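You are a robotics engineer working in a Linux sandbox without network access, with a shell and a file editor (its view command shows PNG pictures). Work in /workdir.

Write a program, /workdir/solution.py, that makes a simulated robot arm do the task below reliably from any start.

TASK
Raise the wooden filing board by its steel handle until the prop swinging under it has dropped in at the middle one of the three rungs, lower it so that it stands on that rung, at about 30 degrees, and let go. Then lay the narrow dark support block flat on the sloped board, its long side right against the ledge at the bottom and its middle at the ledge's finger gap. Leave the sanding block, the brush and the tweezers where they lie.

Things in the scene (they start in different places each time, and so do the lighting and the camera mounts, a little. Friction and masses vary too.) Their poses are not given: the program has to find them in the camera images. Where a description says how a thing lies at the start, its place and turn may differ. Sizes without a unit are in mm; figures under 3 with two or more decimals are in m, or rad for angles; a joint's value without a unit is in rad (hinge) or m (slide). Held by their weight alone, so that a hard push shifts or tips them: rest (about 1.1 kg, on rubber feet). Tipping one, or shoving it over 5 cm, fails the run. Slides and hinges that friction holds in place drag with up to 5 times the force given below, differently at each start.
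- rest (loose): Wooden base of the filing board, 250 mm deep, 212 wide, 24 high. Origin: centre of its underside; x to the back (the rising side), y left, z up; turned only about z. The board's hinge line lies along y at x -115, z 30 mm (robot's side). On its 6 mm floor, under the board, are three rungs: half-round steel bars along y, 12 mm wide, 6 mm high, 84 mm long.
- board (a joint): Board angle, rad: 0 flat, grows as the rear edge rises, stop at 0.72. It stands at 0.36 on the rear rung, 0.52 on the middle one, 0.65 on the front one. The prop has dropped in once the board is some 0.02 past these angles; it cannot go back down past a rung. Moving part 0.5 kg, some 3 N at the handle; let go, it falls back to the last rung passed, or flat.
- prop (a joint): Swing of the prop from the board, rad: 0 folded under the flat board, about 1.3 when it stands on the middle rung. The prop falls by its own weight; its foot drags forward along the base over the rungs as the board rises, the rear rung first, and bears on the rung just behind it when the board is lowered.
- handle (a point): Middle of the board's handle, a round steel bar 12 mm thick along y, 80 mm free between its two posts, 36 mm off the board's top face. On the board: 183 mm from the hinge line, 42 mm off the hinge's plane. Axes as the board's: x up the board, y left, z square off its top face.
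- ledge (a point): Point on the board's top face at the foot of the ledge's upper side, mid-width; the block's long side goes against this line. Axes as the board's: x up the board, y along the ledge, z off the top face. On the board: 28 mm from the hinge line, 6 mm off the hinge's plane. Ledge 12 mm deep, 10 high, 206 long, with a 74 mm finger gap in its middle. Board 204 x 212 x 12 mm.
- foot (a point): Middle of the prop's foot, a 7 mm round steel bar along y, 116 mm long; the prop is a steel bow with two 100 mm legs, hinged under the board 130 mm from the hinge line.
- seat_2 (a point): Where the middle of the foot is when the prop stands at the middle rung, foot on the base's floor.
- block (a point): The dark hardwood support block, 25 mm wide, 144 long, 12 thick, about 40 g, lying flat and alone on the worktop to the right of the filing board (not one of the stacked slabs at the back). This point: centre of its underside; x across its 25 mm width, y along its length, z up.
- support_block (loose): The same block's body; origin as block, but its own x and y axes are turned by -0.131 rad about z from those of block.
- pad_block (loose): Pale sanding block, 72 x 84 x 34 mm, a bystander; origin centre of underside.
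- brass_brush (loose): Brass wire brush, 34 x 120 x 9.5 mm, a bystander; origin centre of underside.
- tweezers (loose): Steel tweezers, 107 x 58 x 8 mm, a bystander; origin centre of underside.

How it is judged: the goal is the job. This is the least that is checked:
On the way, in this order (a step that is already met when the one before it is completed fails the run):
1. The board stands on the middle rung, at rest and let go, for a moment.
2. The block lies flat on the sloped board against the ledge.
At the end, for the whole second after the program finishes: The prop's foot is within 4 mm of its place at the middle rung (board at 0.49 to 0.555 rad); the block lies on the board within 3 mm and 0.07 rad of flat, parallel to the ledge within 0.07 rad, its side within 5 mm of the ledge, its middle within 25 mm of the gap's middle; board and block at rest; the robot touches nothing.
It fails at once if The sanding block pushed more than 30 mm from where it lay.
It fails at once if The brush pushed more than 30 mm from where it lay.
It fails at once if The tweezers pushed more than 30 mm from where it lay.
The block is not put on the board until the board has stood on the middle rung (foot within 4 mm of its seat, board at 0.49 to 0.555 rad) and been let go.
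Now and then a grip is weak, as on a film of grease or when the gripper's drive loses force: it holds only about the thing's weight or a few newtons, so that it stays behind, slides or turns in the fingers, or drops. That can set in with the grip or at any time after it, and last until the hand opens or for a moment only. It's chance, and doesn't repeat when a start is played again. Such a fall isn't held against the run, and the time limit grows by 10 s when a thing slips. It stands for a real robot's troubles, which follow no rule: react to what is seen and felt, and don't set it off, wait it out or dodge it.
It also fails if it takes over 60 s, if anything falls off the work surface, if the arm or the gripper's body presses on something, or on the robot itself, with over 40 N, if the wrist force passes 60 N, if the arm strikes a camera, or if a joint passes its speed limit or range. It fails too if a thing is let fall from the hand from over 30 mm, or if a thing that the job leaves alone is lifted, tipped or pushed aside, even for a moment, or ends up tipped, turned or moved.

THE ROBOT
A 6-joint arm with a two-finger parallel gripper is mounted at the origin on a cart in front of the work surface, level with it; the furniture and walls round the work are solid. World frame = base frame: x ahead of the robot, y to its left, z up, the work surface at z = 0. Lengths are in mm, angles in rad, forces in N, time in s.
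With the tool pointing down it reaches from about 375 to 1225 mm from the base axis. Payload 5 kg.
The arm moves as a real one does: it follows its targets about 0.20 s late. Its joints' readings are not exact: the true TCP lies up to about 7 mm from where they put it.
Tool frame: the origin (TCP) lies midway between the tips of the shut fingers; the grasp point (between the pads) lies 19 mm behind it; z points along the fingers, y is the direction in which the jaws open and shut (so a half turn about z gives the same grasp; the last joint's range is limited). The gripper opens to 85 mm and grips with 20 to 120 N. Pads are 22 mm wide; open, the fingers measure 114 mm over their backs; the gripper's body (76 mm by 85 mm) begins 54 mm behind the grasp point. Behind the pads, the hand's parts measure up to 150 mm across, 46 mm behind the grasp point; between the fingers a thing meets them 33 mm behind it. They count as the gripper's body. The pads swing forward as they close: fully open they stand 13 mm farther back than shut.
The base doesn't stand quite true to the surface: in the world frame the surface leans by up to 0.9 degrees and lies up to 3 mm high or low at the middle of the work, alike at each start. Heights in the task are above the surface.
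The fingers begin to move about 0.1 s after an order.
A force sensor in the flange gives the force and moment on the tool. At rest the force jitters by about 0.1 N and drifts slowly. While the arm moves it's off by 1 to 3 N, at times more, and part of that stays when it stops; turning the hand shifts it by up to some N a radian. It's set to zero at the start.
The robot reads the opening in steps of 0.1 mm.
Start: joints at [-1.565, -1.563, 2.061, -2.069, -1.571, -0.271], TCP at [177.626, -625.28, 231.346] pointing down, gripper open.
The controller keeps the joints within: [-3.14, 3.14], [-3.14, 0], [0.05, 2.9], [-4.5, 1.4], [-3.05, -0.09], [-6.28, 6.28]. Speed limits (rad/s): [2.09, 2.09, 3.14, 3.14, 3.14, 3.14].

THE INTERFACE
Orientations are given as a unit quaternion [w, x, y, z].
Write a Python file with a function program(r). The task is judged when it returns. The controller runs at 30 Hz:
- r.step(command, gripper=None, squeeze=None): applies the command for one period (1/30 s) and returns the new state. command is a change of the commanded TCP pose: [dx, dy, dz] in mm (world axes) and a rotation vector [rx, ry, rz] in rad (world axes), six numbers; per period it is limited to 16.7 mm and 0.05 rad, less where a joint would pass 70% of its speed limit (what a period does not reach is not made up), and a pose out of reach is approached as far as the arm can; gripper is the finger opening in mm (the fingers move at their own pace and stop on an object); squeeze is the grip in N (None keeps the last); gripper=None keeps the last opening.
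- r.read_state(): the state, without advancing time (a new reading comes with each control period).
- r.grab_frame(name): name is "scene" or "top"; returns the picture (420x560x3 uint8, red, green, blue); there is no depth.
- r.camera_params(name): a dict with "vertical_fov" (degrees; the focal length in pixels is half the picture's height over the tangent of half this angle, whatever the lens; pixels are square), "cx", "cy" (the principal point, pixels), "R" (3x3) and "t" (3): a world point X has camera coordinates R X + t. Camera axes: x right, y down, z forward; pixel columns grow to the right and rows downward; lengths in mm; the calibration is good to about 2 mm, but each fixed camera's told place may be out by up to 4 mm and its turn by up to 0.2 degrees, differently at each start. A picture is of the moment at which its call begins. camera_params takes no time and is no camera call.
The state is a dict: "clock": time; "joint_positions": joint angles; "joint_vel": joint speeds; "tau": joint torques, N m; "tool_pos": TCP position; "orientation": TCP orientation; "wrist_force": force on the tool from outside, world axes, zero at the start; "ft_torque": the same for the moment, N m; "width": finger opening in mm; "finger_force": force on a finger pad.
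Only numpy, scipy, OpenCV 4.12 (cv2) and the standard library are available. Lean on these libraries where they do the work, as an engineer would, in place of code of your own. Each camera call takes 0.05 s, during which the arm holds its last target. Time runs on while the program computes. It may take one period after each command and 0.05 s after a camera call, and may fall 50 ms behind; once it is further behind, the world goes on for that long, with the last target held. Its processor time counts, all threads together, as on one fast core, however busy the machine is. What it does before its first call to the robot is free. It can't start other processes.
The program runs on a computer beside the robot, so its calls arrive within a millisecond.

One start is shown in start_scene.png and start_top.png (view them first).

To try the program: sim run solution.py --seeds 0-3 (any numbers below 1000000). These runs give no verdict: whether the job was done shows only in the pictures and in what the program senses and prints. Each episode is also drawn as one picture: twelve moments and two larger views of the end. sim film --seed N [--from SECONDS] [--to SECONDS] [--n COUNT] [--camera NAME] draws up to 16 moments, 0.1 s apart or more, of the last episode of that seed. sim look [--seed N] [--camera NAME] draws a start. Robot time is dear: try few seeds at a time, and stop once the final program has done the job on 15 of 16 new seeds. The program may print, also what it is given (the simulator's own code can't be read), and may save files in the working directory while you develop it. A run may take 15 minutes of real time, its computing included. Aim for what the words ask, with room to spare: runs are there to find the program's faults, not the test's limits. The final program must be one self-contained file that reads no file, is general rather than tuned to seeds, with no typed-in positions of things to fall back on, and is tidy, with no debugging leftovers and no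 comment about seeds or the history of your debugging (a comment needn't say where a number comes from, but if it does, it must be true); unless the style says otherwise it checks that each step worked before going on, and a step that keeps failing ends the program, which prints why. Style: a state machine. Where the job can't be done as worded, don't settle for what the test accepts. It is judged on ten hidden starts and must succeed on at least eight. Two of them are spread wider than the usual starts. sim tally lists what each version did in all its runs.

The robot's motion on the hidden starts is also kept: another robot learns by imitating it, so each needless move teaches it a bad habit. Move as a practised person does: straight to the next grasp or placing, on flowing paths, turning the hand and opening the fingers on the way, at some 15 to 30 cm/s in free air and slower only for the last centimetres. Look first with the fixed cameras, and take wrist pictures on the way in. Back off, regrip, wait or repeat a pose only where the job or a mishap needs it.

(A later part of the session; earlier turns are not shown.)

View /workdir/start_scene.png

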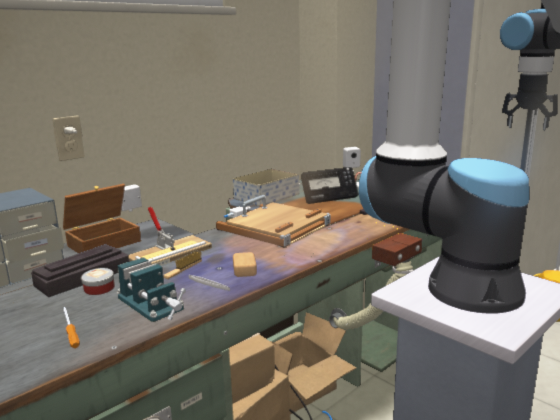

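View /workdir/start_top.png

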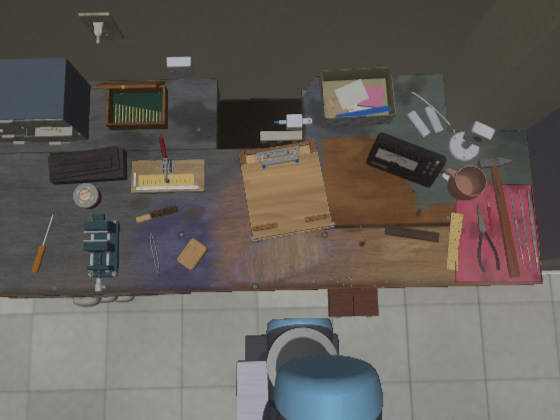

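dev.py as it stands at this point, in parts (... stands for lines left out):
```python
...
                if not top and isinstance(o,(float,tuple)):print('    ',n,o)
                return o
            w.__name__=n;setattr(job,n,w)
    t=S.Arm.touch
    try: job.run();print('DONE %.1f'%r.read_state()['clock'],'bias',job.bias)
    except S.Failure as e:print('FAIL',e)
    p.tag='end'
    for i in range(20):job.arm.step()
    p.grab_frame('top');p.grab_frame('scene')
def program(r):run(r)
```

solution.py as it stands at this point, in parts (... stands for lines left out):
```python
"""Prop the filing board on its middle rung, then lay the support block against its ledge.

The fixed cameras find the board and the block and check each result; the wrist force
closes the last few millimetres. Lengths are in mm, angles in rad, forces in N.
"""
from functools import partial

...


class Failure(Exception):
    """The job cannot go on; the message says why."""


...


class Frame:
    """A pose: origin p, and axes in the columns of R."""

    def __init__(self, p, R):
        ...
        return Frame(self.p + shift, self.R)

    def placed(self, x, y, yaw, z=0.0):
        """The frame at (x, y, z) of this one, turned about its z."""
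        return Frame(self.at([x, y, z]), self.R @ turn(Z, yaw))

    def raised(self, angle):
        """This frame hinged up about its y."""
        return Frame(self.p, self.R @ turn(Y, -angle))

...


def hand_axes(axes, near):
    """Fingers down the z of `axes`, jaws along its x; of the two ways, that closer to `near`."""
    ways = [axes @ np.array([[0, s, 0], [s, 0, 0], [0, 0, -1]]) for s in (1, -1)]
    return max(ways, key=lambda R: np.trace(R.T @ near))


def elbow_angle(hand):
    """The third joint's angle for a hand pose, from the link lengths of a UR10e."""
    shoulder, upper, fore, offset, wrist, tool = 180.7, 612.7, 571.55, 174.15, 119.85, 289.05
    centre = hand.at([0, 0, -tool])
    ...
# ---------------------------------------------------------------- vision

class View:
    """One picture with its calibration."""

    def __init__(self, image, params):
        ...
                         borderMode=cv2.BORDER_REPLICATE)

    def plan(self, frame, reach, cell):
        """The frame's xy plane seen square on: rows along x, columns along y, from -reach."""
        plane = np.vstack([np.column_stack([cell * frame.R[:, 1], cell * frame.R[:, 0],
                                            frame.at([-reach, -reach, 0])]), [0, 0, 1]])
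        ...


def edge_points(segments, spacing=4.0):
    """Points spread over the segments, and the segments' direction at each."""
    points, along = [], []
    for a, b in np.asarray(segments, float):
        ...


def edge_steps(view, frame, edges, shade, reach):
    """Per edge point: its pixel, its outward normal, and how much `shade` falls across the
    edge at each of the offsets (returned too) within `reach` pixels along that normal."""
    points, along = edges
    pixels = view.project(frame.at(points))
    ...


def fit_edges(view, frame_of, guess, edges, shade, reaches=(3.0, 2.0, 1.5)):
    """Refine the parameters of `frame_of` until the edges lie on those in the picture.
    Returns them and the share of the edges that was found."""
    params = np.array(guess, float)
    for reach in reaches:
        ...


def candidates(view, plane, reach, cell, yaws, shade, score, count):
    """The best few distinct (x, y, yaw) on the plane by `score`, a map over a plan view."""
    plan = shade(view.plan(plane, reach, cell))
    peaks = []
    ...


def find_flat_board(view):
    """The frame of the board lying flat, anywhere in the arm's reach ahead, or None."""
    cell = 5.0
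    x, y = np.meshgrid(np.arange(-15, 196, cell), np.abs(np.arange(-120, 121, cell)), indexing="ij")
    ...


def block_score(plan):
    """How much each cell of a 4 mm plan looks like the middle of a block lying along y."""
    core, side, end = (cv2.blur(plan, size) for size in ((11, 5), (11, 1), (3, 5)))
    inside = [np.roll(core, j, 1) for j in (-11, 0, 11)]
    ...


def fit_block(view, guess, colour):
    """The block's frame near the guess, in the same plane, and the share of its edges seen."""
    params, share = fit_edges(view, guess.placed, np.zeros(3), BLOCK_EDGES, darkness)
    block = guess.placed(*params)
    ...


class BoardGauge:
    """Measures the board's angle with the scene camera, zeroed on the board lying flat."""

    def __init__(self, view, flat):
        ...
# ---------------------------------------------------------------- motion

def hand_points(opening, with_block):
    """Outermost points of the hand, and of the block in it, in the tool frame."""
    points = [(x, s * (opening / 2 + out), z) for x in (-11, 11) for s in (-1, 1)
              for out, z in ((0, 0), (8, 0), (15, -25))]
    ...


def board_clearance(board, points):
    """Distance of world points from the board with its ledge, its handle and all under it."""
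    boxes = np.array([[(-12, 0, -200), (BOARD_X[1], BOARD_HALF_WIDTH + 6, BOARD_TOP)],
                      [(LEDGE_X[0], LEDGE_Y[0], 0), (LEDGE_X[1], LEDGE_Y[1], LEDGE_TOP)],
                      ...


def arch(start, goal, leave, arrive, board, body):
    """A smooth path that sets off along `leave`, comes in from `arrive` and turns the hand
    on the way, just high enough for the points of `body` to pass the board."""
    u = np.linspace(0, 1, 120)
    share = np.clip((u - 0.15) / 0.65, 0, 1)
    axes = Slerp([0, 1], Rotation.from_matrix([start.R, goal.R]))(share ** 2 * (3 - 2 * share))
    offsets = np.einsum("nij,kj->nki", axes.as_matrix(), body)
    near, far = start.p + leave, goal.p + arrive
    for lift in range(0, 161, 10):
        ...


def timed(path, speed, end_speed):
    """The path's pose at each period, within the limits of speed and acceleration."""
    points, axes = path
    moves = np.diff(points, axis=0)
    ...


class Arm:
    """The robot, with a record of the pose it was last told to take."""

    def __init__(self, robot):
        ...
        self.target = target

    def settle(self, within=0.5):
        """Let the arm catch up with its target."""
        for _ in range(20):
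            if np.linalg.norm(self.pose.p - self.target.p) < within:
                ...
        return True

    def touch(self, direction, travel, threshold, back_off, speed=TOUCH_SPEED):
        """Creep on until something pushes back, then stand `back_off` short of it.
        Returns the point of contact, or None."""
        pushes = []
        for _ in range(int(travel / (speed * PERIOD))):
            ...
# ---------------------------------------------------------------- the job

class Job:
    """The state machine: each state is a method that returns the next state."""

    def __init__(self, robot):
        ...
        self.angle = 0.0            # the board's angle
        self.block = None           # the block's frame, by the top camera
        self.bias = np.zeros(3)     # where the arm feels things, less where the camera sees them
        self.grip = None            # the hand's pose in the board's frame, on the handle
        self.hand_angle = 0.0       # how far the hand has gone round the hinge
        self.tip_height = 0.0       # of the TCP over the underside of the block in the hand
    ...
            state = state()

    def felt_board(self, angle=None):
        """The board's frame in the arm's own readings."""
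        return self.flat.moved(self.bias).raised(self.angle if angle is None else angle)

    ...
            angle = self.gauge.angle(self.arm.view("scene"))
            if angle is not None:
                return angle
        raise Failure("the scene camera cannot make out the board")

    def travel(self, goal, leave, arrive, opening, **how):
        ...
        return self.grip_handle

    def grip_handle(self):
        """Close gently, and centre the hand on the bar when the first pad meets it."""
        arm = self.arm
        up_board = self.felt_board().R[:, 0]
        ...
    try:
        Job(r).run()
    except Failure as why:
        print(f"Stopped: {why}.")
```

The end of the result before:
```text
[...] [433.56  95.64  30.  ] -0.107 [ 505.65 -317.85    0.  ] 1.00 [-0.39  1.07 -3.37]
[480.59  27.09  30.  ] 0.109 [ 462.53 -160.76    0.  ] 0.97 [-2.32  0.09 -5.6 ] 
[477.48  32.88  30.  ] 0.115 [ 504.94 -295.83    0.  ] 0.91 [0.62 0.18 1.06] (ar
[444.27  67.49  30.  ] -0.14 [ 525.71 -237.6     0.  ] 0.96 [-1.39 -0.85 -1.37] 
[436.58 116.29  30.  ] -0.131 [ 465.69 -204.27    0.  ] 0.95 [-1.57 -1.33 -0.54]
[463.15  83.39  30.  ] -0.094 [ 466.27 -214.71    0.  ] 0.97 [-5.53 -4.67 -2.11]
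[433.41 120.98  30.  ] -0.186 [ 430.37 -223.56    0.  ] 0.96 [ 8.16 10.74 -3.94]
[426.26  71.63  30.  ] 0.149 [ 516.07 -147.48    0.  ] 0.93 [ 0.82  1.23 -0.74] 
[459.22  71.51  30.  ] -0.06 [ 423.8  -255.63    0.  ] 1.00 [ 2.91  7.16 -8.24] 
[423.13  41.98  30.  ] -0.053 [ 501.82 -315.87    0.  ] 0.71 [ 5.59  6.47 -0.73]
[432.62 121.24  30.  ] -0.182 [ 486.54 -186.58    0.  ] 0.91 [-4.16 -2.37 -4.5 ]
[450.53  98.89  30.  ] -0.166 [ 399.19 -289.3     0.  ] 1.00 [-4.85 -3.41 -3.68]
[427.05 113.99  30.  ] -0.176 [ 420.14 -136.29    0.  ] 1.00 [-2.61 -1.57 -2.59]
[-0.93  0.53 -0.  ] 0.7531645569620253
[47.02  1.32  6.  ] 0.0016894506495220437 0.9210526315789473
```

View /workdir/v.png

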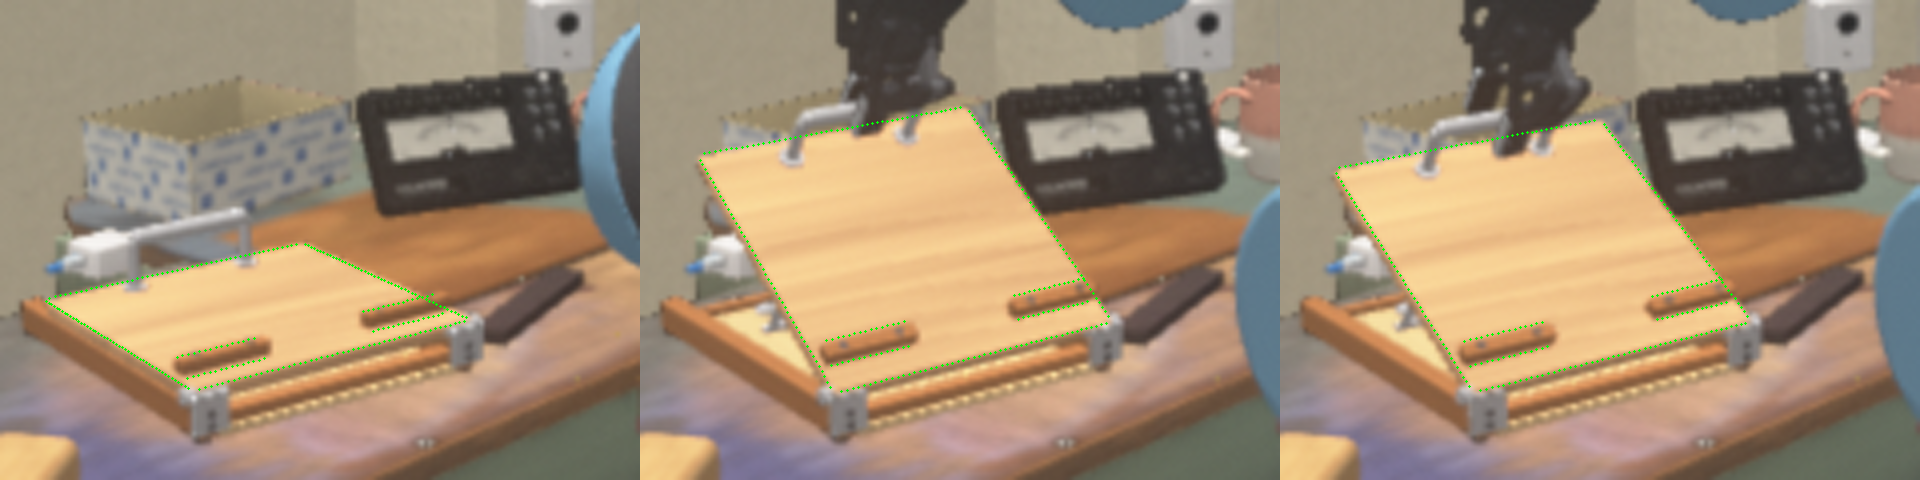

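```bash
cd /workdir; cat > solution.py <<'E'
"""Prop the filing board on its middle rung, then lay the support block against its ledge.

The fixed cameras find the board and the block and check each result; the wrist force
closes the last few millimetres. Lengths are in mm, angles in rad, forces in N.
"""
from collections import Counter
from itertools import product

import cv2
import numpy as np
from scipy.interpolate import BSpline
from scipy.optimize import least_squares, linprog
from scipy.spatial.transform import Rotation, Slerp

cv2.setNumThreads(1)
X, Y, Z = np.eye(3)

# The filing board. Board frame: origin on the hinge line, x up the board, z off its face.
HINGE_HEIGHT = 30.0
BOARD_X = (-4.0, 200.0)
BOARD_HALF_WIDTH = 106.0
BOARD_TOP = 6.0
LEDGE_X = (16.0, 28.0)
LEDGE_Y = (37.0, 103.0)     # each half, from the middle of the finger gap
LEDGE_TOP = 16.0
HANDLE = np.array([183.0, 0.0, 42.0])
HANDLE_THICK = 12.0
MIDDLE_RUNG, FRONT_RUNG = 0.52, 0.65
RAISED = 0.58               # the prop has dropped in at the middle rung, not at the front one

# The block. Block frame: origin under its middle, x across it, y along it.
BLOCK_WIDTH, BLOCK_LENGTH, BLOCK_THICK = 25.0, 144.0, 12.0
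BLOCK_TINT = np.array([0.32, 0.34, 0.48])   # its red, green and blue over the board's
BLOCK_SEAT = np.array([LEDGE_X[1] + BLOCK_WIDTH / 2, 0.0, BOARD_TOP])   # in the board frame

# The robot.
PERIOD = 1 / 30
SPEED, TURN_SPEED, ACCELERATION = 280.0, 1.1, 800.0
TOUCH_SPEED = 6.0           # the arm is stiff and late: much faster, a touch is a knock
BUMP_FORCE = 25.0
ELBOW_LIMIT = 2.885
PAD_DEPTH = 19.0
TIP_HEIGHT = 2.0            # of the fingertips over the underside of the block they hold
WIDE_OPENING, NARROW_OPENING = 58.0, 42.0
SQUEEZE = 30.0
TRIES = 5


class Failure(Exception):
    """The job cannot go on; the message says why."""


# ---------------------------------------------------------------- geometry

def turn(axis, angle):
    return Rotation.from_rotvec(axis * angle).as_matrix()


class Frame:
    """A pose: origin p, and axes in the columns of R."""

    def __init__(self, p, R):
        self.p, self.R = np.array(p, float), np.array(R, float)

    def at(self, local):
        return self.p + np.asarray(local) @ self.R.T

    def local(self, world):
        return (np.asarray(world) - self.p) @ self.R

    def moved(self, shift):
        return Frame(self.p + shift, self.R)

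    def placed(self, x, y, yaw, z=0.0):
        """The frame at (x, y, z) of this one, turned about its z."""
        return Frame(self.at([x, y, z]), self.R @ turn(Z, yaw))

    def raised(self, angle):
        """This frame hinged up about its y."""
        return Frame(self.p, self.R @ turn(Y, -angle))


WORLD = Frame(np.zeros(3), np.eye(3))


def hand_axes(axes, near):
    """Fingers down the z of `axes`, jaws along its x; of the two ways, that closer to `near`."""
    ways = [axes @ np.array([[0, s, 0], [s, 0, 0], [0, 0, -1]]) for s in (1, -1)]
    return max(ways, key=lambda R: np.trace(R.T @ near))


def elbow_angle(hand):
    """The third joint's angle for a hand pose, from the link lengths of a UR10e."""
    shoulder, upper, fore, offset, wrist, tool = 180.7, 612.7, 571.55, 174.15, 119.85, 289.05
    centre = hand.at([0, 0, -tool])
    heading = np.arctan2(centre[1], centre[0]) - np.arcsin(min(offset / np.hypot(*centre[:2]), 1))
    side = turn(Z, heading) @ Y
    link = np.cross(hand.R[:, 2], side)
    span = centre - wrist * link / np.linalg.norm(link) - offset * side - shoulder * Z
    return np.arccos(np.clip((span @ span - upper ** 2 - fore ** 2) / (2 * upper * fore), -1, 1))


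def within_reach(hand, shifts):
    """The hand pose, stood up as far as it takes for the elbow to allow all these shifts."""
    axis = np.cross(hand.R[:, 2], -Z)
    for share in np.linspace(0, 1, 26):
        pose = Frame(hand.p, turn(axis, share) @ hand.R)
        if all(elbow_angle(pose.moved(shift)) < ELBOW_LIMIT for shift in shifts):
            break
    return pose


def pad_setback(opening):
    """How much farther back the fingertips stand than on the block: they swing on links."""
    link, pivot = 57.5, 5.5
    return (np.sqrt(link ** 2 - (BLOCK_WIDTH / 2 - pivot) ** 2)
            - np.sqrt(link ** 2 - (opening / 2 - pivot) ** 2))


def hand_points(opening, with_block=False):
    """Outermost points of the hand, and of the block in it, in the tool frame."""
    points = [(x, s * (opening / 2 + out), z) for x in (-11, 11) for s in (-1, 1)
              for out, z in ((0, 0), (8, 0), (15, -25))]
    points += [(x, y, -65) for x in (-20, 20) for y in (-70, 70)]
    if with_block:
        points += [(x, y, TIP_HEIGHT) for x in np.linspace(-76, 76, 9) for y in (-12.5, 12.5)]
    return np.array(points, float)


def board_clearance(board, points):
    """Distance of world points from the board with its ledge, its handle and all under it."""
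    boxes = np.array([[(-12, 0, -200), (BOARD_X[1], BOARD_HALF_WIDTH + 4, BOARD_TOP)],
                      [(LEDGE_X[0], LEDGE_Y[0], 0), (LEDGE_X[1], LEDGE_Y[1], LEDGE_TOP)],
                      [(HANDLE[0] - 6, 0, 0), (HANDLE[0] + 6, 52, HANDLE[2] + 6)]])
    local = board.local(points)
    local[..., 1] = np.abs(local[..., 1])
    return np.min([np.linalg.norm(local - local.clip(low, high), axis=-1)
                   for low, high in boxes], axis=0)


def resting_frame(board, level):
    """How a block lies that is over the level frame: as low as worktop and board let it."""
    spots = np.array([(u, v, 0) for u in (-11, 0, 11) for v in np.linspace(-70, 70, 21)])
    local = board.local(level.at(spots))
    up = board.R[2]
    heights = np.zeros(len(spots))
    for (x0, x1), (y0, y1), top in ((BOARD_X, (0, BOARD_HALF_WIDTH), BOARD_TOP),
                                    (LEDGE_X, LEDGE_Y, LEDGE_TOP)):
        rise = (top - local[:, 2]) / up[2]
        along, side = local[:, 0] + rise * up[0], np.abs(local[:, 1])
        over = (x0 < along) & (along < x1) & (y0 <= side) & (side < y1)
        heights[over] = rise[over]
    rows = np.column_stack([spots[:, :2], np.ones(len(spots))])
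    slope_x, slope_y, height = linprog([0, 0, 1], -rows, -heights, bounds=(None, None)).x
    normal, length = np.array([-slope_x, -slope_y, 1]), np.array([0, 1, slope_y])
    axes = np.column_stack([np.cross(length, normal), length, normal])
    return Frame(level.p + height * Z, level.R @ (axes / np.linalg.norm(axes, axis=0)))


# ---------------------------------------------------------------- vision

class View:
    """One picture with its calibration."""

    def __init__(self, image, params):
        self.image = image.astype(np.float32)
        f = image.shape[0] / 2 / np.tan(np.radians(params["vertical_fov"]) / 2)
        lens = np.array([[f, 0, params["cx"]], [0, f, params["cy"]], [0, 0, 1]])
        self.axes = np.asarray(params["R"])
        self.eye = -self.axes.T @ params["t"]
        self.matrix = lens @ np.column_stack([self.axes, params["t"]])

    def project(self, points):
        h = points @ self.matrix[:, :3].T + self.matrix[:, 3]
        return h[..., :2] / h[..., 2:]

    def sample(self, pixels):
        return cv2.remap(self.image, pixels.astype(np.float32), None, cv2.INTER_LINEAR,
                         borderMode=cv2.BORDER_REPLICATE)

    def colour(self, points):
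        return np.median(self.sample(self.project(points)[None])[0], axis=0)

    def plan(self, frame, reach, cell):
        """The frame's xy plane seen square on: rows along x, columns along y, from -reach."""
        plane = np.vstack([np.column_stack([cell * frame.R[:, 1], cell * frame.R[:, 0],
                                            frame.at([-reach, -reach, 0])]), [0, 0, 1]])
        size = int(2 * reach / cell) + 1
        return cv2.warpPerspective(self.image, self.matrix @ plane, (size, size),
                                   flags=cv2.INTER_LINEAR | cv2.WARP_INVERSE_MAP,
                                   borderMode=cv2.BORDER_REPLICATE)


# A shade maps colours to a number that is higher on the thing looked for than beside it.

def brightness(rgb):
    return np.log(rgb[..., 0] + rgb[..., 1] + 20)


def darkness(rgb):
    return -np.log(rgb[..., 0] + 10)


def likeness(colour):
    wanted = np.log(np.float32(colour) + 20)
    return lambda rgb: -np.sqrt(np.square(np.log(rgb + 20) - wanted) @ np.ones(3, np.float32))


def face_colour(view, board):
    return view.colour(board.at([(x, y, BOARD_TOP) for x in (70, 100, 130) for y in (0, 40, 80)]))


def silhouette(eye, xs, ys, zs):
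    """A box's outline as seen from `eye`, anticlockwise: right, rear, left and front edge."""
    (x0, x1), (y0, y1), trim = xs, ys, 3.0
    ends = [[(x0 + trim, y0), (x1 - trim, y0)], [(x1, y0 + trim), (x1, y1 - trim)],
            [(x1 - trim, y1), (x0 + trim, y1)], [(x0, y1 - trim), (x0, y0 + trim)]]
    side_shows = [eye[1] < y0, eye[0] > x1, eye[1] > y1, eye[0] < x0]
    return [[(*end, zs[0] if shows else zs[1]) for end in edge]
            for edge, shows in zip(ends, side_shows)]


def edge_points(segments, spacing=4.0):
    """Points spread over the segments, and the segments' direction at each."""
    points, along = [], []
    for a, b in np.asarray(segments, float):
        length = np.linalg.norm(b - a)
        n = max(2, int(length / spacing))
        points.append(a + np.outer((np.arange(n) + 0.5) / n, b - a))
        along.append(np.tile((b - a) / length, (n, 1)))
    return np.vstack(points), np.vstack(along)


def board_edges(view, board, with_ends):
    """Where the board's face ends in the picture: at its rim and at the two ledge halves."""
    eye = board.local(view.eye)
    rim = silhouette(eye, BOARD_X, (-BOARD_HALF_WIDTH, BOARD_HALF_WIDTH), (BOARD_TOP, BOARD_TOP))
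    segments = rim if with_ends else rim[::2]
    for ys in (LEDGE_Y, (-LEDGE_Y[1], -LEDGE_Y[0])):
        ledge = silhouette(eye, LEDGE_X, ys, (BOARD_TOP, LEDGE_TOP))
        segments += [edge[::-1] for edge in ledge[1::2]]
    return edge_points(segments)


def edge_steps(view, frame, edges, shade, reach):
    """Per edge point: its pixel, its outward normal, and how much `shade` falls across the
    edge at each of the offsets (returned too) within `reach` pixels along that normal."""
    points, along = edges
    pixels = view.project(frame.at(points))
    tangent = view.project(frame.at(points + along)) - pixels
    normal = tangent[:, ::-1] * [-1, 1] / np.linalg.norm(tangent, axis=1, keepdims=True)
    offsets = np.arange(-reach - 0.75, reach + 0.76, 0.25)
    profile = shade(view.sample(pixels[:, None] + offsets[:, None] * normal[:, None]))
    return pixels, normal, offsets[3:-3], profile[:, :-6] - profile[:, 6:]


def fit_edges(view, frame_of, guess, edges, shade, reaches=(3.0, 2.0, 1.5)):
    """Refine the parameters of `frame_of` until the edges lie on those in the picture.
    Returns them and the share of the edges that was found."""
    params = np.array(guess, float)
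    for reach in reaches:
        pixels, normal, offsets, steps = edge_steps(view, frame_of(*params), edges, shade, reach)
        peak, strength = offsets[steps.argmax(1)], steps.max(1)
        found = (strength > 0.08) & (np.abs(peak) < reach)
        if found.sum() < 10:
            return params, 0.0
        weight = (steps - 0.6 * strength[:, None]).clip(0) * (np.abs(offsets - peak[:, None]) <= 1)
        centre = weight[found] @ offsets / weight[found].sum(1)
        points, normal = edges[0][found], normal[found]
        seen = pixels[found] + normal * centre[:, None]

        def miss(q):
            return np.sum((view.project(frame_of(*q).at(points)) - seen) * normal, axis=1)

        # The faint pull towards the guess holds what the visible edges leave free.
        params = least_squares(lambda q: np.r_[miss(q), 0.02 * (q - guess)], params,
                               loss="soft_l1", f_scale=0.3, x_scale="jac", max_nfev=6).x
    return params, np.sum(np.abs(miss(params)) < 0.8) / len(found)


def candidates(view, plane, reach, cell, yaws, shade, score, count):
    """The best few distinct (x, y, yaw) on the plane by `score`, a map over a plan view."""
    plan = shade(view.plan(plane, reach, cell))
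    peaks = []
    for yaw in yaws:
        spin = cv2.getRotationMatrix2D((reach / cell, reach / cell), -np.degrees(yaw), 1)
        scores = score(cv2.warpAffine(plan, spin, plan.shape, borderMode=cv2.BORDER_REPLICATE))
        for _ in range(2):
            _, best, _, (j, i) = cv2.minMaxLoc(scores)
            x, y, _ = turn(Z, yaw) @ [i * cell - reach, j * cell - reach, 0]
            peaks.append((best, x, y, yaw))
            cv2.circle(scores, (j, i), int(60 / cell), -10.0, -1)
    chosen = []
    for _, x, y, yaw in sorted(peaks, reverse=True):
        if all(np.hypot(x - a, y - b) > 40 for a, b, _ in chosen):
            chosen.append((x, y, yaw))
    return chosen[:count]


def fit_board(view, flat, angle):
    """The board's frame at angle 0, refitted to a top view, and the share of its edges seen."""
    params, share = fit_edges(view, lambda *q: flat.placed(*q).raised(angle), np.zeros(3),
                              board_edges(view, flat.raised(angle), False), brightness)
    return flat.placed(*params), share


def find_flat_board(view):
    """The frame of the board lying flat, anywhere in the arm's reach ahead, or None."""
    cell = 5.0
    x, y = np.meshgrid(np.arange(-15, 196, cell), np.abs(np.arange(-120, 121, cell)), indexing="ij")
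    face = (x > BOARD_X[0]) & (y < BOARD_HALF_WIDTH)
    ledge = (x > LEDGE_X[0]) & (x < LEDGE_X[1]) & (y > LEDGE_Y[0])
    handle = (x > HANDLE[0]) & (y < 50)
    template = ((face & ~ledge) - 0.5 * handle).astype(np.float32)

    def score(plan):
        scores = cv2.matchTemplate(plan, template, cv2.TM_CCOEFF_NORMED)
        return np.pad(scores, ((3, 0), (24, 0)))    # from the template's corner to the hinge

    plane = WORLD.placed(600, 0, 0, HINGE_HEIGHT)
    guesses = candidates(view, plane.moved(BOARD_TOP * Z), 400, cell,
                         np.arange(-0.72, 0.73, 0.06), brightness, score, 2)
    flat, share = max((fit_board(view, plane.placed(*guess), 0.0) for guess in guesses),
                      key=lambda fit: fit[1])
    return flat if share > 0.55 else None


def block_score(plan):
    """How much each cell of a 4 mm plan looks like the middle of a block lying along y."""
    core, side, end = (cv2.blur(plan, size) for size in ((11, 5), (11, 1), (3, 5)))
    inside = [np.roll(core, j, 1) for j in (-11, 0, 11)]
    around = [np.roll(side, (i, j), (0, 1)) for i in (-5, 5) for j in (-11, 0, 11)]
    around += [np.roll(end, j, 1) for j in (-21, 21)]
    return np.min(inside, 0) - 0.5 * (np.max(around, 0) + np.mean(around, 0))


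def fit_block(view, guess, colour):
    """The block's frame near the guess, in the same plane, and the share of its edges seen."""
    edges = edge_points(silhouette(guess.local(view.eye), (-BLOCK_WIDTH / 2, BLOCK_WIDTH / 2),
                                   (-BLOCK_LENGTH / 2, BLOCK_LENGTH / 2), (0, BLOCK_THICK)))
    params, share = fit_edges(view, guess.placed, np.zeros(3), edges, darkness)
    block = guess.placed(*params)
    seen = view.colour(block.at([(0, y, BLOCK_THICK) for y in range(-60, 61, 10)]))
    return block, share if likeness(colour)(seen) > -0.5 else 0.0


def find_block(view, board, around, reach, colour):
    """The frame of the block, on the worktop, on the board or leaning between them, or None."""
    plane = WORLD.placed(*around[:2], 0)
    best, best_share = None, 0.55
    for x, y, yaw in candidates(view, plane.moved(BLOCK_THICK * Z), reach, 4.0,
                                np.linspace(0, np.pi, 24, endpoint=False),
                                likeness(colour), block_score, 3):
        sight = plane.at([x, y, BLOCK_THICK]) - view.eye
        height = BLOCK_THICK / 2
        for _ in range(2):      # the higher the block lies, the nearer it is on the line of sight
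            middle = view.eye + sight * (height - view.eye[2]) / sight[2]
            guess = resting_frame(board, WORLD.placed(*middle[:2], yaw))
            height = guess.p[2] + BLOCK_THICK / 2
        block, share = fit_block(view, guess, colour)
        if share > best_share:
            best, best_share = block, share
        if share > 0.85:
            break
    return best


class BoardGauge:
    """Measures the board's angle with the scene camera, zeroed on the board lying flat."""

    def __init__(self, view, flat):
        self.flat = flat
        self.across = view.axes[:2]
        self.edges = board_edges(view, flat, True)
        params, _ = self.fit(view, list(product(range(-15, 16, 3), range(-15, 16, 3), [0.0])))
        self.flat = self.frame(*params[:2], 0.0)

    def frame(self, right, down, angle):
        return self.flat.moved(np.array([right, down]) @ self.across).raised(angle)

    def fit(self, view, guesses):
        def contrast(guess):
            board = self.frame(*guess)
            steps = edge_steps(view, board, self.edges, likeness(face_colour(view, board)), 0.5)[3]
            return steps.max(1).clip(0, 0.25).mean()

        best = max(guesses, key=contrast)
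        return fit_edges(view, self.frame, best, self.edges,
                         likeness(face_colour(view, self.frame(*best))))

    def angle(self, view):
        """The board's angle, or None if it cannot be made out."""
        params, share = self.fit(view, [(0.0, 0.0, angle) for angle in np.arange(0, 0.73, 0.02)])
        return params[2] if share > 0.4 else None


# ---------------------------------------------------------------- motion

def arch(start, goal, leave, arrive, board, body):
    """A smooth path that sets off along `leave`, comes in from `arrive` and turns the hand
    on the way, just high enough for the points of `body` to pass the board."""
    u = np.linspace(0, 1, 100)
    share = np.clip((u - 0.1) / 0.7, 0, 1)
    axes = Slerp([0, 1], Rotation.from_matrix([start.R, goal.R]))(share ** 2 * (3 - 2 * share))
    offsets = np.einsum("nij,kj->nki", axes.as_matrix(), body)
    basis = BSpline([0, 0, 0, 0, 1 / 3, 2 / 3, 1, 1, 1, 1], np.eye(6), 3)(u)
    near, far = start.p + leave, goal.p + arrive
    best, best_margin = None, -np.inf
    for lifts in sorted(product(range(0, 151, 25), repeat=2), key=np.linalg.norm):
        points = basis @ [start.p, near, near + 0.15 * (far - near) + lifts[0] * Z,
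                          far + 0.15 * (near - far) + lifts[1] * Z, far, goal.p]
        room = board_clearance(board, points[:, None] + offsets).min(1)
        needed = np.full(len(u), 15.0)
        for end in (0, -1):     # less room will do where the path has to begin or end with less
            away = np.linalg.norm(points - points[end], axis=1)
            needed = np.minimum(needed, 0.6 * min(room[end], 15) + 0.1 * away)
        margin = np.min(room - needed)
        if margin > best_margin + 0.5 or margin >= 0:
            best, best_margin = points, margin
        if margin >= 0:
            break
    return best, axes


def path_through(frames):
    return np.array([f.p for f in frames]), Rotation.from_matrix([f.R for f in frames])


def line(start, shift):
    return path_through([start.moved(share * shift) for share in np.linspace(0, 1, 30)])


def timed(path, speed, end_speed):
    """The path's pose at each period, within the limits of speed and acceleration."""
    points, axes = path
    moves = np.diff(points, axis=0)
    turns = (axes[1:] * axes[:-1].inv()).magnitude()
    length = np.maximum(np.linalg.norm(moves, axis=1), turns * SPEED / TURN_SPEED) + 1e-6
    bend = np.linalg.norm(np.diff(moves / length[:, None], axis=0), axis=1) / length[1:]
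    v = np.r_[0, np.minimum(speed, np.sqrt(1.5 * ACCELERATION / (bend + 1e-9))), end_speed]
    distance = np.r_[0, np.cumsum(length)]
    v = np.sqrt(np.min(v ** 2 + 2 * ACCELERATION * np.abs(distance[:, None] - distance), axis=1))
    times = np.r_[0, np.cumsum(2 * length / (v[1:] + v[:-1]))]
    ticks = np.linspace(0, times[-1], int(times[-1] / PERIOD) + 2)[1:]
    positions = np.column_stack([np.interp(ticks, times, column) for column in points.T])
    return [Frame(p, R) for p, R in zip(positions, Slerp(times, axes)(ticks).as_matrix())]


class Arm:
    """The robot, with a record of the pose it was last told to take."""

    def __init__(self, robot):
        self.robot = robot
        self.state = robot.read_state()
        self.target = self.pose

    @property
    def pose(self):
        rotation = Rotation.from_quat(np.roll(self.state["orientation"], -1))
        return Frame(self.state["tool_pos"], rotation.as_matrix())

    @property
    def force(self):
        return np.asarray(self.state["wrist_force"])

    @property
    def width(self):
        return self.state["width"]

    def holds(self, thickness):
        return abs(self.width - thickness) < 5

    def view(self, camera):
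        return View(self.robot.grab_frame(camera), self.robot.camera_params(camera))

    def step(self, target=None, gripper=None):
        target = target or self.target
        rotation = Rotation.from_matrix(target.R @ self.target.R.T).as_rotvec()
        self.state = self.robot.step(np.r_[target.p - self.target.p, rotation],
                                     gripper=gripper, squeeze=SQUEEZE)
        self.target = target

    def settle(self, within):
        """Let the arm catch up with its target."""
        for _ in range(15):
            if np.linalg.norm(self.pose.p - self.target.p) < within:
                return
            self.step()

    def follow(self, path, speed=SPEED, end_speed=0.0, gripper=None, holding=None):
        """Run along the path. False if the hand bumped into something, whereupon it has gone
        back a little, or lost the thing of thickness `holding`."""
        trail = [self.target]
        for target in timed(path, speed, end_speed):
            self.step(target, gripper)
            trail.append(target)
            if holding and not self.holds(holding):
                return False
            if np.linalg.norm(self.force) > BUMP_FORCE:
                for earlier in trail[:-12:-1]:
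                    self.step(earlier)
                return False
        return True

    def touch(self, direction, travel, threshold, back_off, speed=TOUCH_SPEED):
        """Creep on until something pushes back, then stand `back_off` short of it.
        Returns the point of contact, or None."""
        pushes = []
        for _ in range(int(travel / (speed * PERIOD))):
            self.step(self.target.moved(direction * speed * PERIOD))
            pushes.append(-self.force @ direction)
            if pushes[-1] - np.median(pushes) > threshold or pushes[-1] > BUMP_FORCE:
                contact = self.pose.p
                lead = (self.target.p - contact) @ direction
                stand = self.target.moved(-direction * (lead + back_off))
                self.step(stand.moved(-2.0 * direction))    # cuts the late arm's overrun short
                self.step(stand)
                return contact
        return None

    def close(self):
        """Shut the fingers and wait until they stand still."""
        widths = []
        while len(widths) < 6 or (np.ptp(widths[-3:]) > 0.3 and len(widths) < 45):
            self.step(gripper=0.0)
            widths.append(self.width)

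    def open(self, opening):
        """Open the fingers and wait until they are nearly there."""
        for _ in range(45):
            self.step(gripper=opening)
            if self.width > opening - 8:
                return


# ---------------------------------------------------------------- the job

class Job:
    """The state machine: each state is a method that returns the next state."""

    def __init__(self, robot):
        self.arm = Arm(robot)
        self.home = self.arm.target
        self.flat = None            # the board's frame at angle 0, by the top camera
        self.gauge = None
        self.angle = 0.0            # the board's angle
        self.block = None           # the block's frame, by the top camera
        self.block_colour = None
        self.bias = np.zeros(3)     # where the arm feels things, less where the camera sees them
        self.height_felt = False    # whether the bias includes the height
        self.grip = None            # the hand's pose in the board's frame, on the handle
        self.hand_angle = 0.0       # how far the hand has gone round the hinge
        self.off_centre = 0.0       # where the block is held, along the tool's x from its middle

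    def run(self):
        state, visits = self.look, Counter()
        while state is not None:
            visits[state] += 1
            if visits[state] > TRIES:
                raise Failure(f"the step '{state.__name__}' was tried {TRIES} times in vain")
            state = state()

    # Helpers.

    def felt_board(self, angle=None):
        """The board's frame in the arm's own readings."""
        return self.flat.moved(self.bias).raised(self.angle if angle is None else angle)

    def measure_angle(self):
        for _ in range(TRIES):
            angle = self.gauge.angle(self.arm.view("scene"))
            if angle is not None:
                return angle
        raise Failure("the scene camera cannot make out the board")

    def refit_board(self, view):
        """Allow for the base having been nudged, if enough of the board shows."""
        flat, share = fit_board(view, self.flat, self.angle)
        if share > 0.6:
            self.flat = flat

    def travel(self, goal, leave, arrive, opening, end_speed=0.0):
        """Move the empty hand to the goal, clear of the board. False after a bump."""
        path = arch(self.arm.target, goal, leave, arrive, self.felt_board(), hand_points(opening))
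        return self.arm.follow(path, end_speed=end_speed, gripper=opening)

    def way_out(self, distance):
        return -distance * self.arm.target.R[:, 2]

    def swing(self, angle, speed, end_speed=0.0):
        """Take the handle round the hinge. False if it was lost or the board stuck."""
        boards = [self.felt_board(a) for a in np.linspace(self.hand_angle, angle, 40)]
        path = path_through([Frame(b.at(self.grip.p), b.R @ self.grip.R) for b in boards])
        self.hand_angle = angle
        return self.arm.follow(path, speed, end_speed, holding=HANDLE_THICK)

    def block_is_seated(self):
        board = self.flat.raised(self.angle)
        up, aside, off = board.local(self.block.p) - BLOCK_SEAT
        skew = np.linalg.norm(np.cross(self.block.R[:, 1], board.R[:, 1]))
        return abs(up) < 3.0 and abs(aside) < 16 and abs(off) < 2.0 and skew < 0.04

    # States: the board.

    def look(self):
        view = self.arm.view("top")
        self.flat = find_flat_board(view)
        if self.flat is None:
            print("The board was not found.")
            return self.look
        self.block_colour = BLOCK_TINT * face_colour(view, self.flat)
        self.block = find_block(view, self.flat, self.flat.at([60, -250, 0]), 360, self.block_colour)
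        if self.block is None:
            print("The block was not found.")
            return self.look
        self.gauge = BoardGauge(self.arm.view("scene"), self.flat)
        return self.reach_handle

    def reach_handle(self):
        arm, board = self.arm, self.felt_board()
        goal = Frame(board.at(HANDLE - PAD_DEPTH * Z), hand_axes(board.R, arm.target.R))
        arrive = board.R[:, 2] * min(60.0, 0.4 * np.linalg.norm(goal.p - arm.target.p))
        if not self.travel(goal, np.zeros(3), arrive, WIDE_OPENING):
            return self.back_off_handle
        arm.settle(8.0)
        return self.grip_handle

    def grip_handle(self):
        """Close gently, and centre the hand on the bar when the first pad meets it."""
        arm = self.arm
        up_board = self.felt_board().R[:, 0]
        pushes = []
        for opening in np.arange(38.0, HANDLE_THICK - 4, -1.5):
            arm.step(gripper=opening)
            pushes.append(arm.force @ up_board)
            push = pushes[-1] - np.median(pushes[-8:])
            if abs(push) > 2.5:
                shift = np.sign(push) * max(arm.width - HANDLE_THICK + 1, 0) / 2 * up_board
                self.bias += shift
                arm.step(arm.target.moved(shift))
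                arm.settle(3.0)
                break
        arm.close()
        if not arm.holds(HANDLE_THICK):
            return self.back_off_handle
        board = self.felt_board()
        self.grip = Frame(board.local(arm.target.p), board.R.T @ arm.target.R)
        self.hand_angle = self.angle
        return self.raise_board

    def raise_board(self):
        """Lift until the camera agrees that the prop has dropped in: the bar may have slid."""
        goal = max(RAISED, self.hand_angle)
        for _ in range(3):
            if not self.swing(goal, 130.0):
                break
            self.arm.settle(3.0)
            self.angle = self.measure_angle()
            if not self.arm.holds(HANDLE_THICK):
                break
            if self.angle > RAISED - 0.025:
                return self.lower_board
            goal += min(RAISED - self.angle, 0.05)
        return self.back_off_handle

    def lower_board(self):
        """Lower until the rung takes the weight."""
        arm = self.arm
        slid = max(self.hand_angle - self.angle - 0.015, 0.0)
        if not self.swing(MIDDLE_RUNG + 0.018 + slid, 60.0, TOUCH_SPEED):
            return self.back_off_handle
        down = self.felt_board(MIDDLE_RUNG).R @ np.cross(Y, HANDLE) / np.linalg.norm(HANDLE)
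        if arm.touch(down, 11.0, 4.0, 0.0) is None and arm.holds(HANDLE_THICK):
            self.hand_angle -= 11.0 / np.linalg.norm(HANDLE)
            if self.measure_angle() < MIDDLE_RUNG - 0.025:
                self.hand_angle = self.hand_angle
                return self.raise_board
        return self.release_handle

    def release_handle(self):
        self.arm.open(NARROW_OPENING - 10)
        self.angle = self.measure_angle()
        if abs(self.angle - MIDDLE_RUNG) > 0.02:
            return self.back_off_handle
        self.angle = MIDDLE_RUNG
        return self.reach_block

    def back_off_handle(self):
        """After a slip or a miss: clear the handle and see where the board has come to stand."""
        arm = self.arm
        arm.open(NARROW_OPENING)
        arm.follow(line(arm.target, self.way_out(25.0)))
        arm.settle(3.0)
        self.angle = max(self.measure_angle(), 0.0)
        if self.angle > FRONT_RUNG - 0.03:
            raise Failure("the board stands on the front rung and cannot go back down")
        if abs(self.angle - MIDDLE_RUNG) > 0.02:
            return self.reach_handle
        self.angle = MIDDLE_RUNG
        return self.reach_block

    # States: the block.

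    def reach_block(self):
        """Come down over the block, as near its middle as the fingers have room."""
        arm, board = self.arm, self.felt_board()
        block = self.block.moved(self.bias)
        normal = block.R[:, 2]
        axes = hand_axes(block.R, arm.target.R)
        opening = NARROW_OPENING if self.height_felt else WIDE_OPENING
        height = TIP_HEIGHT + (2.0 if self.height_felt else 3.0)

        def grasp(along):
            return Frame(block.p + along * axes[:, 0] + height * normal, axes)

        def merit(along):
            room = board_clearance(board, grasp(along).at(hand_points(opening))).min()
            return min(room, height - 1) - 0.01 * abs(along)

        self.off_centre = max(range(-55, 56, 5), key=merit)
        goal = within_reach(grasp(self.off_centre), (-5 * normal, 40 * normal))
        if not self.travel(goal, self.way_out(35.0), 45 * normal, opening, TOUCH_SPEED):
            return self.seek_block
        return self.grip_block

    def grip_block(self):
        """Feel for the surface with the fingertips, and close just above it."""
        arm = self.arm
        normal, setback = self.block.R[:, 2], pad_setback(arm.width)
        contact = arm.touch(-normal, 5.0 if self.height_felt else 18.0, 5.0, setback + TIP_HEIGHT)
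        if not self.height_felt:
            if contact is None:
                return self.seek_block
            self.bias += normal * (self.block.moved(self.bias).local(contact)[2] + setback)
            self.height_felt = True
        arm.step()
        self.refit_board(arm.view("top"))
        arm.close()
        return self.carry_block if arm.holds(BLOCK_WIDTH) else self.seek_block

    def carry_block(self):
        """Bring the block to just above the board and just short of the ledge."""
        arm, board = self.arm, self.felt_board()
        up_board, across, normal = board.R.T
        axes = hand_axes(board.R, arm.target.R)
        aside = np.clip(self.off_centre * axes[:, 0] @ across, -14, 14)     # stay in the gap
        seat = Frame(board.at(BLOCK_SEAT + [0, aside, TIP_HEIGHT]), axes)
        seat = within_reach(seat, (-4 * (up_board + normal), 50 * normal))
        path = arch(arm.target, seat.moved(6 * up_board + 5 * normal), self.way_out(25.0),
                    25 * normal + 10 * up_board, board, hand_points(BLOCK_WIDTH, with_block=True))
        if arm.follow(path, end_speed=TOUCH_SPEED, holding=BLOCK_WIDTH):
            return self.set_block_down
        return self.carry_block if arm.holds(BLOCK_WIDTH) else self.seek_block

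    def set_block_down(self):
        """Down onto the board, then down the slope until the ledge stops the block."""
        arm, board = self.arm, self.felt_board()
        up_board, _, normal = board.R.T
        contact = arm.touch(-normal, 16.0, 5.0, 0.5)
        if contact is not None and board.local(contact)[2] > BOARD_TOP + TIP_HEIGHT + 4:
            # Too early: the block has shifted in the fingers. Press it flat.
            contact = arm.touch(-normal, 12.0, 14.0, 0.5)
        if not arm.holds(BLOCK_WIDTH):
            return self.seek_block
        if contact is None:
            raise Failure("the board was not felt under the block")
        arm.touch(-up_board, 16.0, 3.0, 0.0, speed=10.0)
        return self.release_block

    def release_block(self):
        arm = self.arm
        arm.open(NARROW_OPENING)
        arm.follow(line(arm.target, self.way_out(70.0)))
        arm.settle(5.0)
        return self.check_block

    def check_block(self):
        view = self.arm.view("top")
        seat = self.flat.raised(self.angle).placed(*BLOCK_SEAT[:2], 0, BOARD_TOP)
        self.block, share = fit_block(view, seat, self.block_colour)
        return self.finish if share > 0.55 and self.block_is_seated() else self.seek_block

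    def seek_block(self):
        """After a slip or a miss: find the block again, swinging aside if the arm hides it."""
        arm = self.arm
        start = arm.target
        arm.open(NARROW_OPENING)
        heading, home_heading = (np.arctan2(f.p[1], f.p[0]) for f in (start, self.home))
        spin = turn(Z, max(home_heading - heading, -0.7))
        aside = Frame([*(spin @ start.p)[:2], self.home.p[2]], self.home.R)
        for lookout in (None, aside, self.home):
            if lookout is not None:
                self.travel(lookout, self.way_out(30.0), np.zeros(3), NARROW_OPENING)
            arm.settle(2.0)
            view = arm.view("top")
            self.block = find_block(view, self.flat.raised(self.angle), start.p, 320,
                                    self.block_colour)
            if self.block is not None:
                return self.finish if self.block_is_seated() else self.reach_block
        raise Failure("the block was lost and cannot be seen lying flat anywhere")

    def finish(self):
        if abs(self.measure_angle() - MIDDLE_RUNG) > 0.03:
            raise Failure("the board no longer stands on the middle rung")
        print("The board stands on the middle rung and the block lies against the ledge.")
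        return None


def program(r):
    try:
        Job(r).run()
    except Failure as why:
        print(f"Stopped: {why}.")
E
python3 - <<'E'
s=open('dev.py').read()
s=s.replace("    t=S.Arm.touch\n","""    t=S.Arm.touch
    def touch(d,*a,**k):
        p0=job.arm.target.p;c=t(job.arm,d,*a,**k)
        print('     touch after',None if c is None else round(float((c-p0)@d),1),'at',c,'bias',job.bias);return c
    job.arm.touch=touch
    bs=job.block_is_seated
    def seated():
        b=job.flat.raised(job.angle);print('     seat err',b.local(job.block.p)-S.BLOCK_SEAT,'skew %.3f'%(b.R.T@job.block.R)[0,1]);return bs()
    job.block_is_seated=seated
    rb=job.refit_board
    def refit(v):
        f=job.flat;rb(v);print('     refit',f.local(job.flat.p),'%.3f'%(f.R.T@job.flat.R)[0,1],'hinge',f.p)
    job.refit_board=refit
""")
open('dev.py','w').write(s)
E
cat > t3.py <<'E'
from solution import *
import pickle,glob,time
np.set_printoptions(precision=2,suppress=True,linewidth=200)
for f in sorted(glob.glob('data/g*')):
    d=pickle.load(open(f,'rb'));v=View(d['top'],d['top_p']);s=View(d['scene'],d['scene_p'])
    t0=time.process_time();b=find_flat_board(v);t1=time.process_time()
    col=BLOCK_TINT*face_colour(v,b)
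    k=find_block(v,b,b.at([60,-250,0]),360,col);t2=time.process_time()
    g=BoardGauge(s,b);t3=time.process_time();a=g.angle(s);t4=time.process_time()
    print(b.p,b.R[1,0].round(3),'%.2f'%fit_board(v,b,0)[1],k.p,'%.2f'%fit_block(v,k,col)[1],g.flat.p-b.p,'%.3f'%a,np.diff([t0,t1,t2,t3,t4]))
E
python3 t3.py; sim run dev.py --seeds 1,6,8
```

```text
[430.9   99.22  30.  ] -0.194 0.96 [ 447.83 -113.48    0.  ] 1.00 [-5.93 -3.54 -5.5 ] -0.003 [0.11 0.16 0.11 0.04]
[434.5   63.76  30.  ] 0.178 0.99 [ 479.32 -264.21    0.  ] 0.97 [ 0.19  1.55 -2.75] -0.003 [0.1  0.09 0.16 0.07]
[447.16 117.57  30.  ] -0.164 0.94 [ 450.58 -203.07    0.  ] 1.00 [  2.95   8.48 -10.95] 0.009 [0.13 0.09 0.13 0.07]
[455.12 -26.07  30.  ] 0.034 0.99 [ 402.13 -216.77    0.  ] 1.00 [ 4.01  4.5  -0.43] 0.004 [0.1  0.13 0.13 0.07]
[433.3   63.69  30.  ] -0.167 0.89 [ 451.12 -169.46    0.  ] 0.97 [0.56 0.52 0.14] -0.001 [0.08 0.11 0.16 0.09]
[458.04  21.88  30.  ] -0.087 0.98 [ 410.96 -302.67    0.  ] 1.00 [ 2.74  3.44 -1.06] 0.006 [0.09 0.1  0.14 0.09]
[418.69  37.58  30.  ] -0.046 0.94 [ 403.  -274.8    0. ] 1.00 [5.56 5.46 0.83] 0.001 [0.13 0.16 0.14 0.06]
[433.56  95.65  30.  ] -0.107 0.92 [ 506.17 -319.67    0.  ] 0.97 [-0.46  1.06 -3.5 ] 0.001 [0.13 0.15 0.15 0.06]
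[480.59  27.09  30.  ] 0.109 0.97 [ 462.85 -161.73    0.  ] 0.99 [-2.37  0.09 -5.73] 0.001 [0.12 0.22 0.18 0.09]
[477.47  32.87  30.  ] 0.115 0.97 [ 928.67 -181.5     0.  ] 0.75 [0.61 0.18 1.03] 0.000 [0.13 0.2  0.17 0.08]
[444.27  67.49  30.  ] -0.14 0.97 [ 526.57 -238.59    0.  ] 0.93 [-1.4  -0.78 -1.55] 0.002 [0.13 0.13 0.13 0.07]
[436.59 116.34  30.  ] -0.131 0.95 [ 466.66 -205.15    0.  ] 0.96 [-1.66 -1.26 -0.87] 0.005 [0.12 0.12 0.11 0.05]
[463.15  83.39  30.  ] -0.094 0.97 [ 466.86 -215.51    0.  ] 0.96 [-5.55 -4.68 -2.15] 0.000 [0.11 0.1  0.12 0.05]
[433.41 120.98  30.  ] -0.186 0.96 [ 430.87 -224.82    0.  ] 0.97 [ 8.22 10.59 -3.51] -0.008 [0.1  0.1  0.13 0.06]
[426.26  71.63  30.  ] 0.149 0.92 [ 517.03 -148.4     0.  ] 0.95 [ 0.8   1.23 -0.79] 0.001 [0.11 0.12 0.1  0.04]
[459.22  71.51  30.  ] -0.06 0.94 [ 424.32 -256.67    0.  ] 1.00 [ 2.92  7.05 -7.97] -0.003 [0.1  0.11 0.13 0.05]
[423.13  41.98  30.  ] -0.053 0.96 [ 502.12 -317.08    0.  ] 0.84 [ 5.62  6.35 -0.41] -0.004 [0.09 0.14 0.13 0.06]
[432.58 121.21  30.  ] -0.181 0.94 [ 487.11 -187.47    0.  ] 0.91 [-4.13 -2.39 -4.4 ] -0.001 [0.12 0.14 0.12 0.09]
[450.53  98.89  30.  ] -0.166 0.91 [ 399.54 -290.52    0.  ] 1.00 [-4.88 -3.42 -3.72] -0.000 [0.1  0.11 0.1  0.06]
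[427.05 113.99  30.  ] -0.176 0.87 [ 420.75 -136.85    0.  ] 1.00 [-2.57 -1.59 -2.48] -0.001 [0.1  0.12 0.13 0.07]
seed 1: ran (20.97 s, 0.07 s of it while the program computed)
  peaks (forces smoothed over 0.04 s; joint_speed as a share of its limit): {'wrist_N': 18.57, 'joint_speed': 0.55}
  printed:
    0.00 look
    log 520_5239
    0.17 reach_handle
    3.80 grip_handle
    4.67 raise_board
         measure_angle 0.5546585442734945
         measure_angle 0.581224110633096
    6.50 lower_board
         touch after 5.9 at [577.705  89.814 140.071] bias [-2.316 -0.419  0.   ]
    8.07 release_handle
         measure_angle 0.5090180086906478
    8.32 reach_block
    10.65 grip_block
         touch after 12.4 at [ 477.031 -264.656   -7.443] bias [-2.316 -0.419  0.   ]
         refit [2.182 0.007 0.   ] 0.003 hinge [434.498  63.758  30.   ]
    13.50 carry_block
    15.67 set_block_down
         touch after 6.1 at [470.65   70.218  56.266] bias [-2.316 -0.419 -2.861]
         touch after 6.5 at [464.813  69.112  53.514] bias [-2.316 -0.419 -2.861]
    17.87 release_block
    18.80 check_block
         seat err [-1.012  1.108  0.   ] skew -0.001
    18.85 finish
         measure_angle 0.506794707044558
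    The board stands on the middle rung and the block lies against the ledge.
    DONE 18.9 bias [-2.316 -0.419 -2.861]
seed 6: ran (19.15 s, 0.1 s of it while the program computed)
  peaks (forces smoothed over 0.04 s; joint_speed as a share of its limit): {'wrist_N': 26.18, 'joint_speed': 0.56}
  printed:
    0.00 look
    log 292_5331
    0.20 reach_handle
    3.60 grip_handle
    4.50 raise_board
         measure_angle 0.5642343373989162
    6.02 lower_board
         touch after 4.1 at [562.324  31.093 140.201] bias [-3.868  0.177  0.   ]
    7.22 release_handle
         measure_angle 0.5141076300645966
    7.47 reach_block
    9.37 grip_block
         touch after 11.4 at [ 399.157 -274.684   -6.413] bias [-3.868  0.177  0.   ]
         refit [ 2.16  -0.176  0.   ] 0.001 hinge [418.688  37.58   30.   ]
    12.05 carry_block
    13.72 set_block_down
         touch after 6.5 at [454.024  35.77   56.935] bias [-3.868  0.177 -1.831]
         touch after 7.3 at [447.461  36.046  53.789] bias [-3.868  0.177 -1.831]
    16.05 release_block
    16.98 check_block
         seat err [-0.387  2.174 -0.   ] skew 0.002
    17.03 finish
         measure_angle 0.514699434919491
    The board stands on the middle rung and the block lies against the ledge.
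    DONE 17.1 bias [-3.868  0.177 -1.831]
seed 8: stopped at 9.61 s: the arm or the gripper's body pressed on something with over 40 N (gripper body on wall_y1_c0) (9.61 s, 0.08 s of it while the program computed)
  peaks (forces smoothed over 0.04 s; joint_speed as a share of its limit): {'wrist_N': 35.89, 'joint_speed': 0.29}
  printed:
    0.00 look
    log 525_5475
    0.18 reach_handle
    3.78 grip_handle
    4.62 raise_board
         measure_angle 0.5589537522428937
    6.13 lower_board
         touch after 5.2 at [621.107  49.626 140.15 ] bias [-3.06  -0.354  0.   ]
    7.47 release_handle
         measure_angle 0.5127456913833662
    7.72 reach_block
seed 1 drawn, picture: /workdir/pics/film_26_1.png
seed 6 drawn, picture: /workdir/pics/film_26_6.png
seed 8 drawn, picture: /workdir/pics/film_26_8.png
3 run
```

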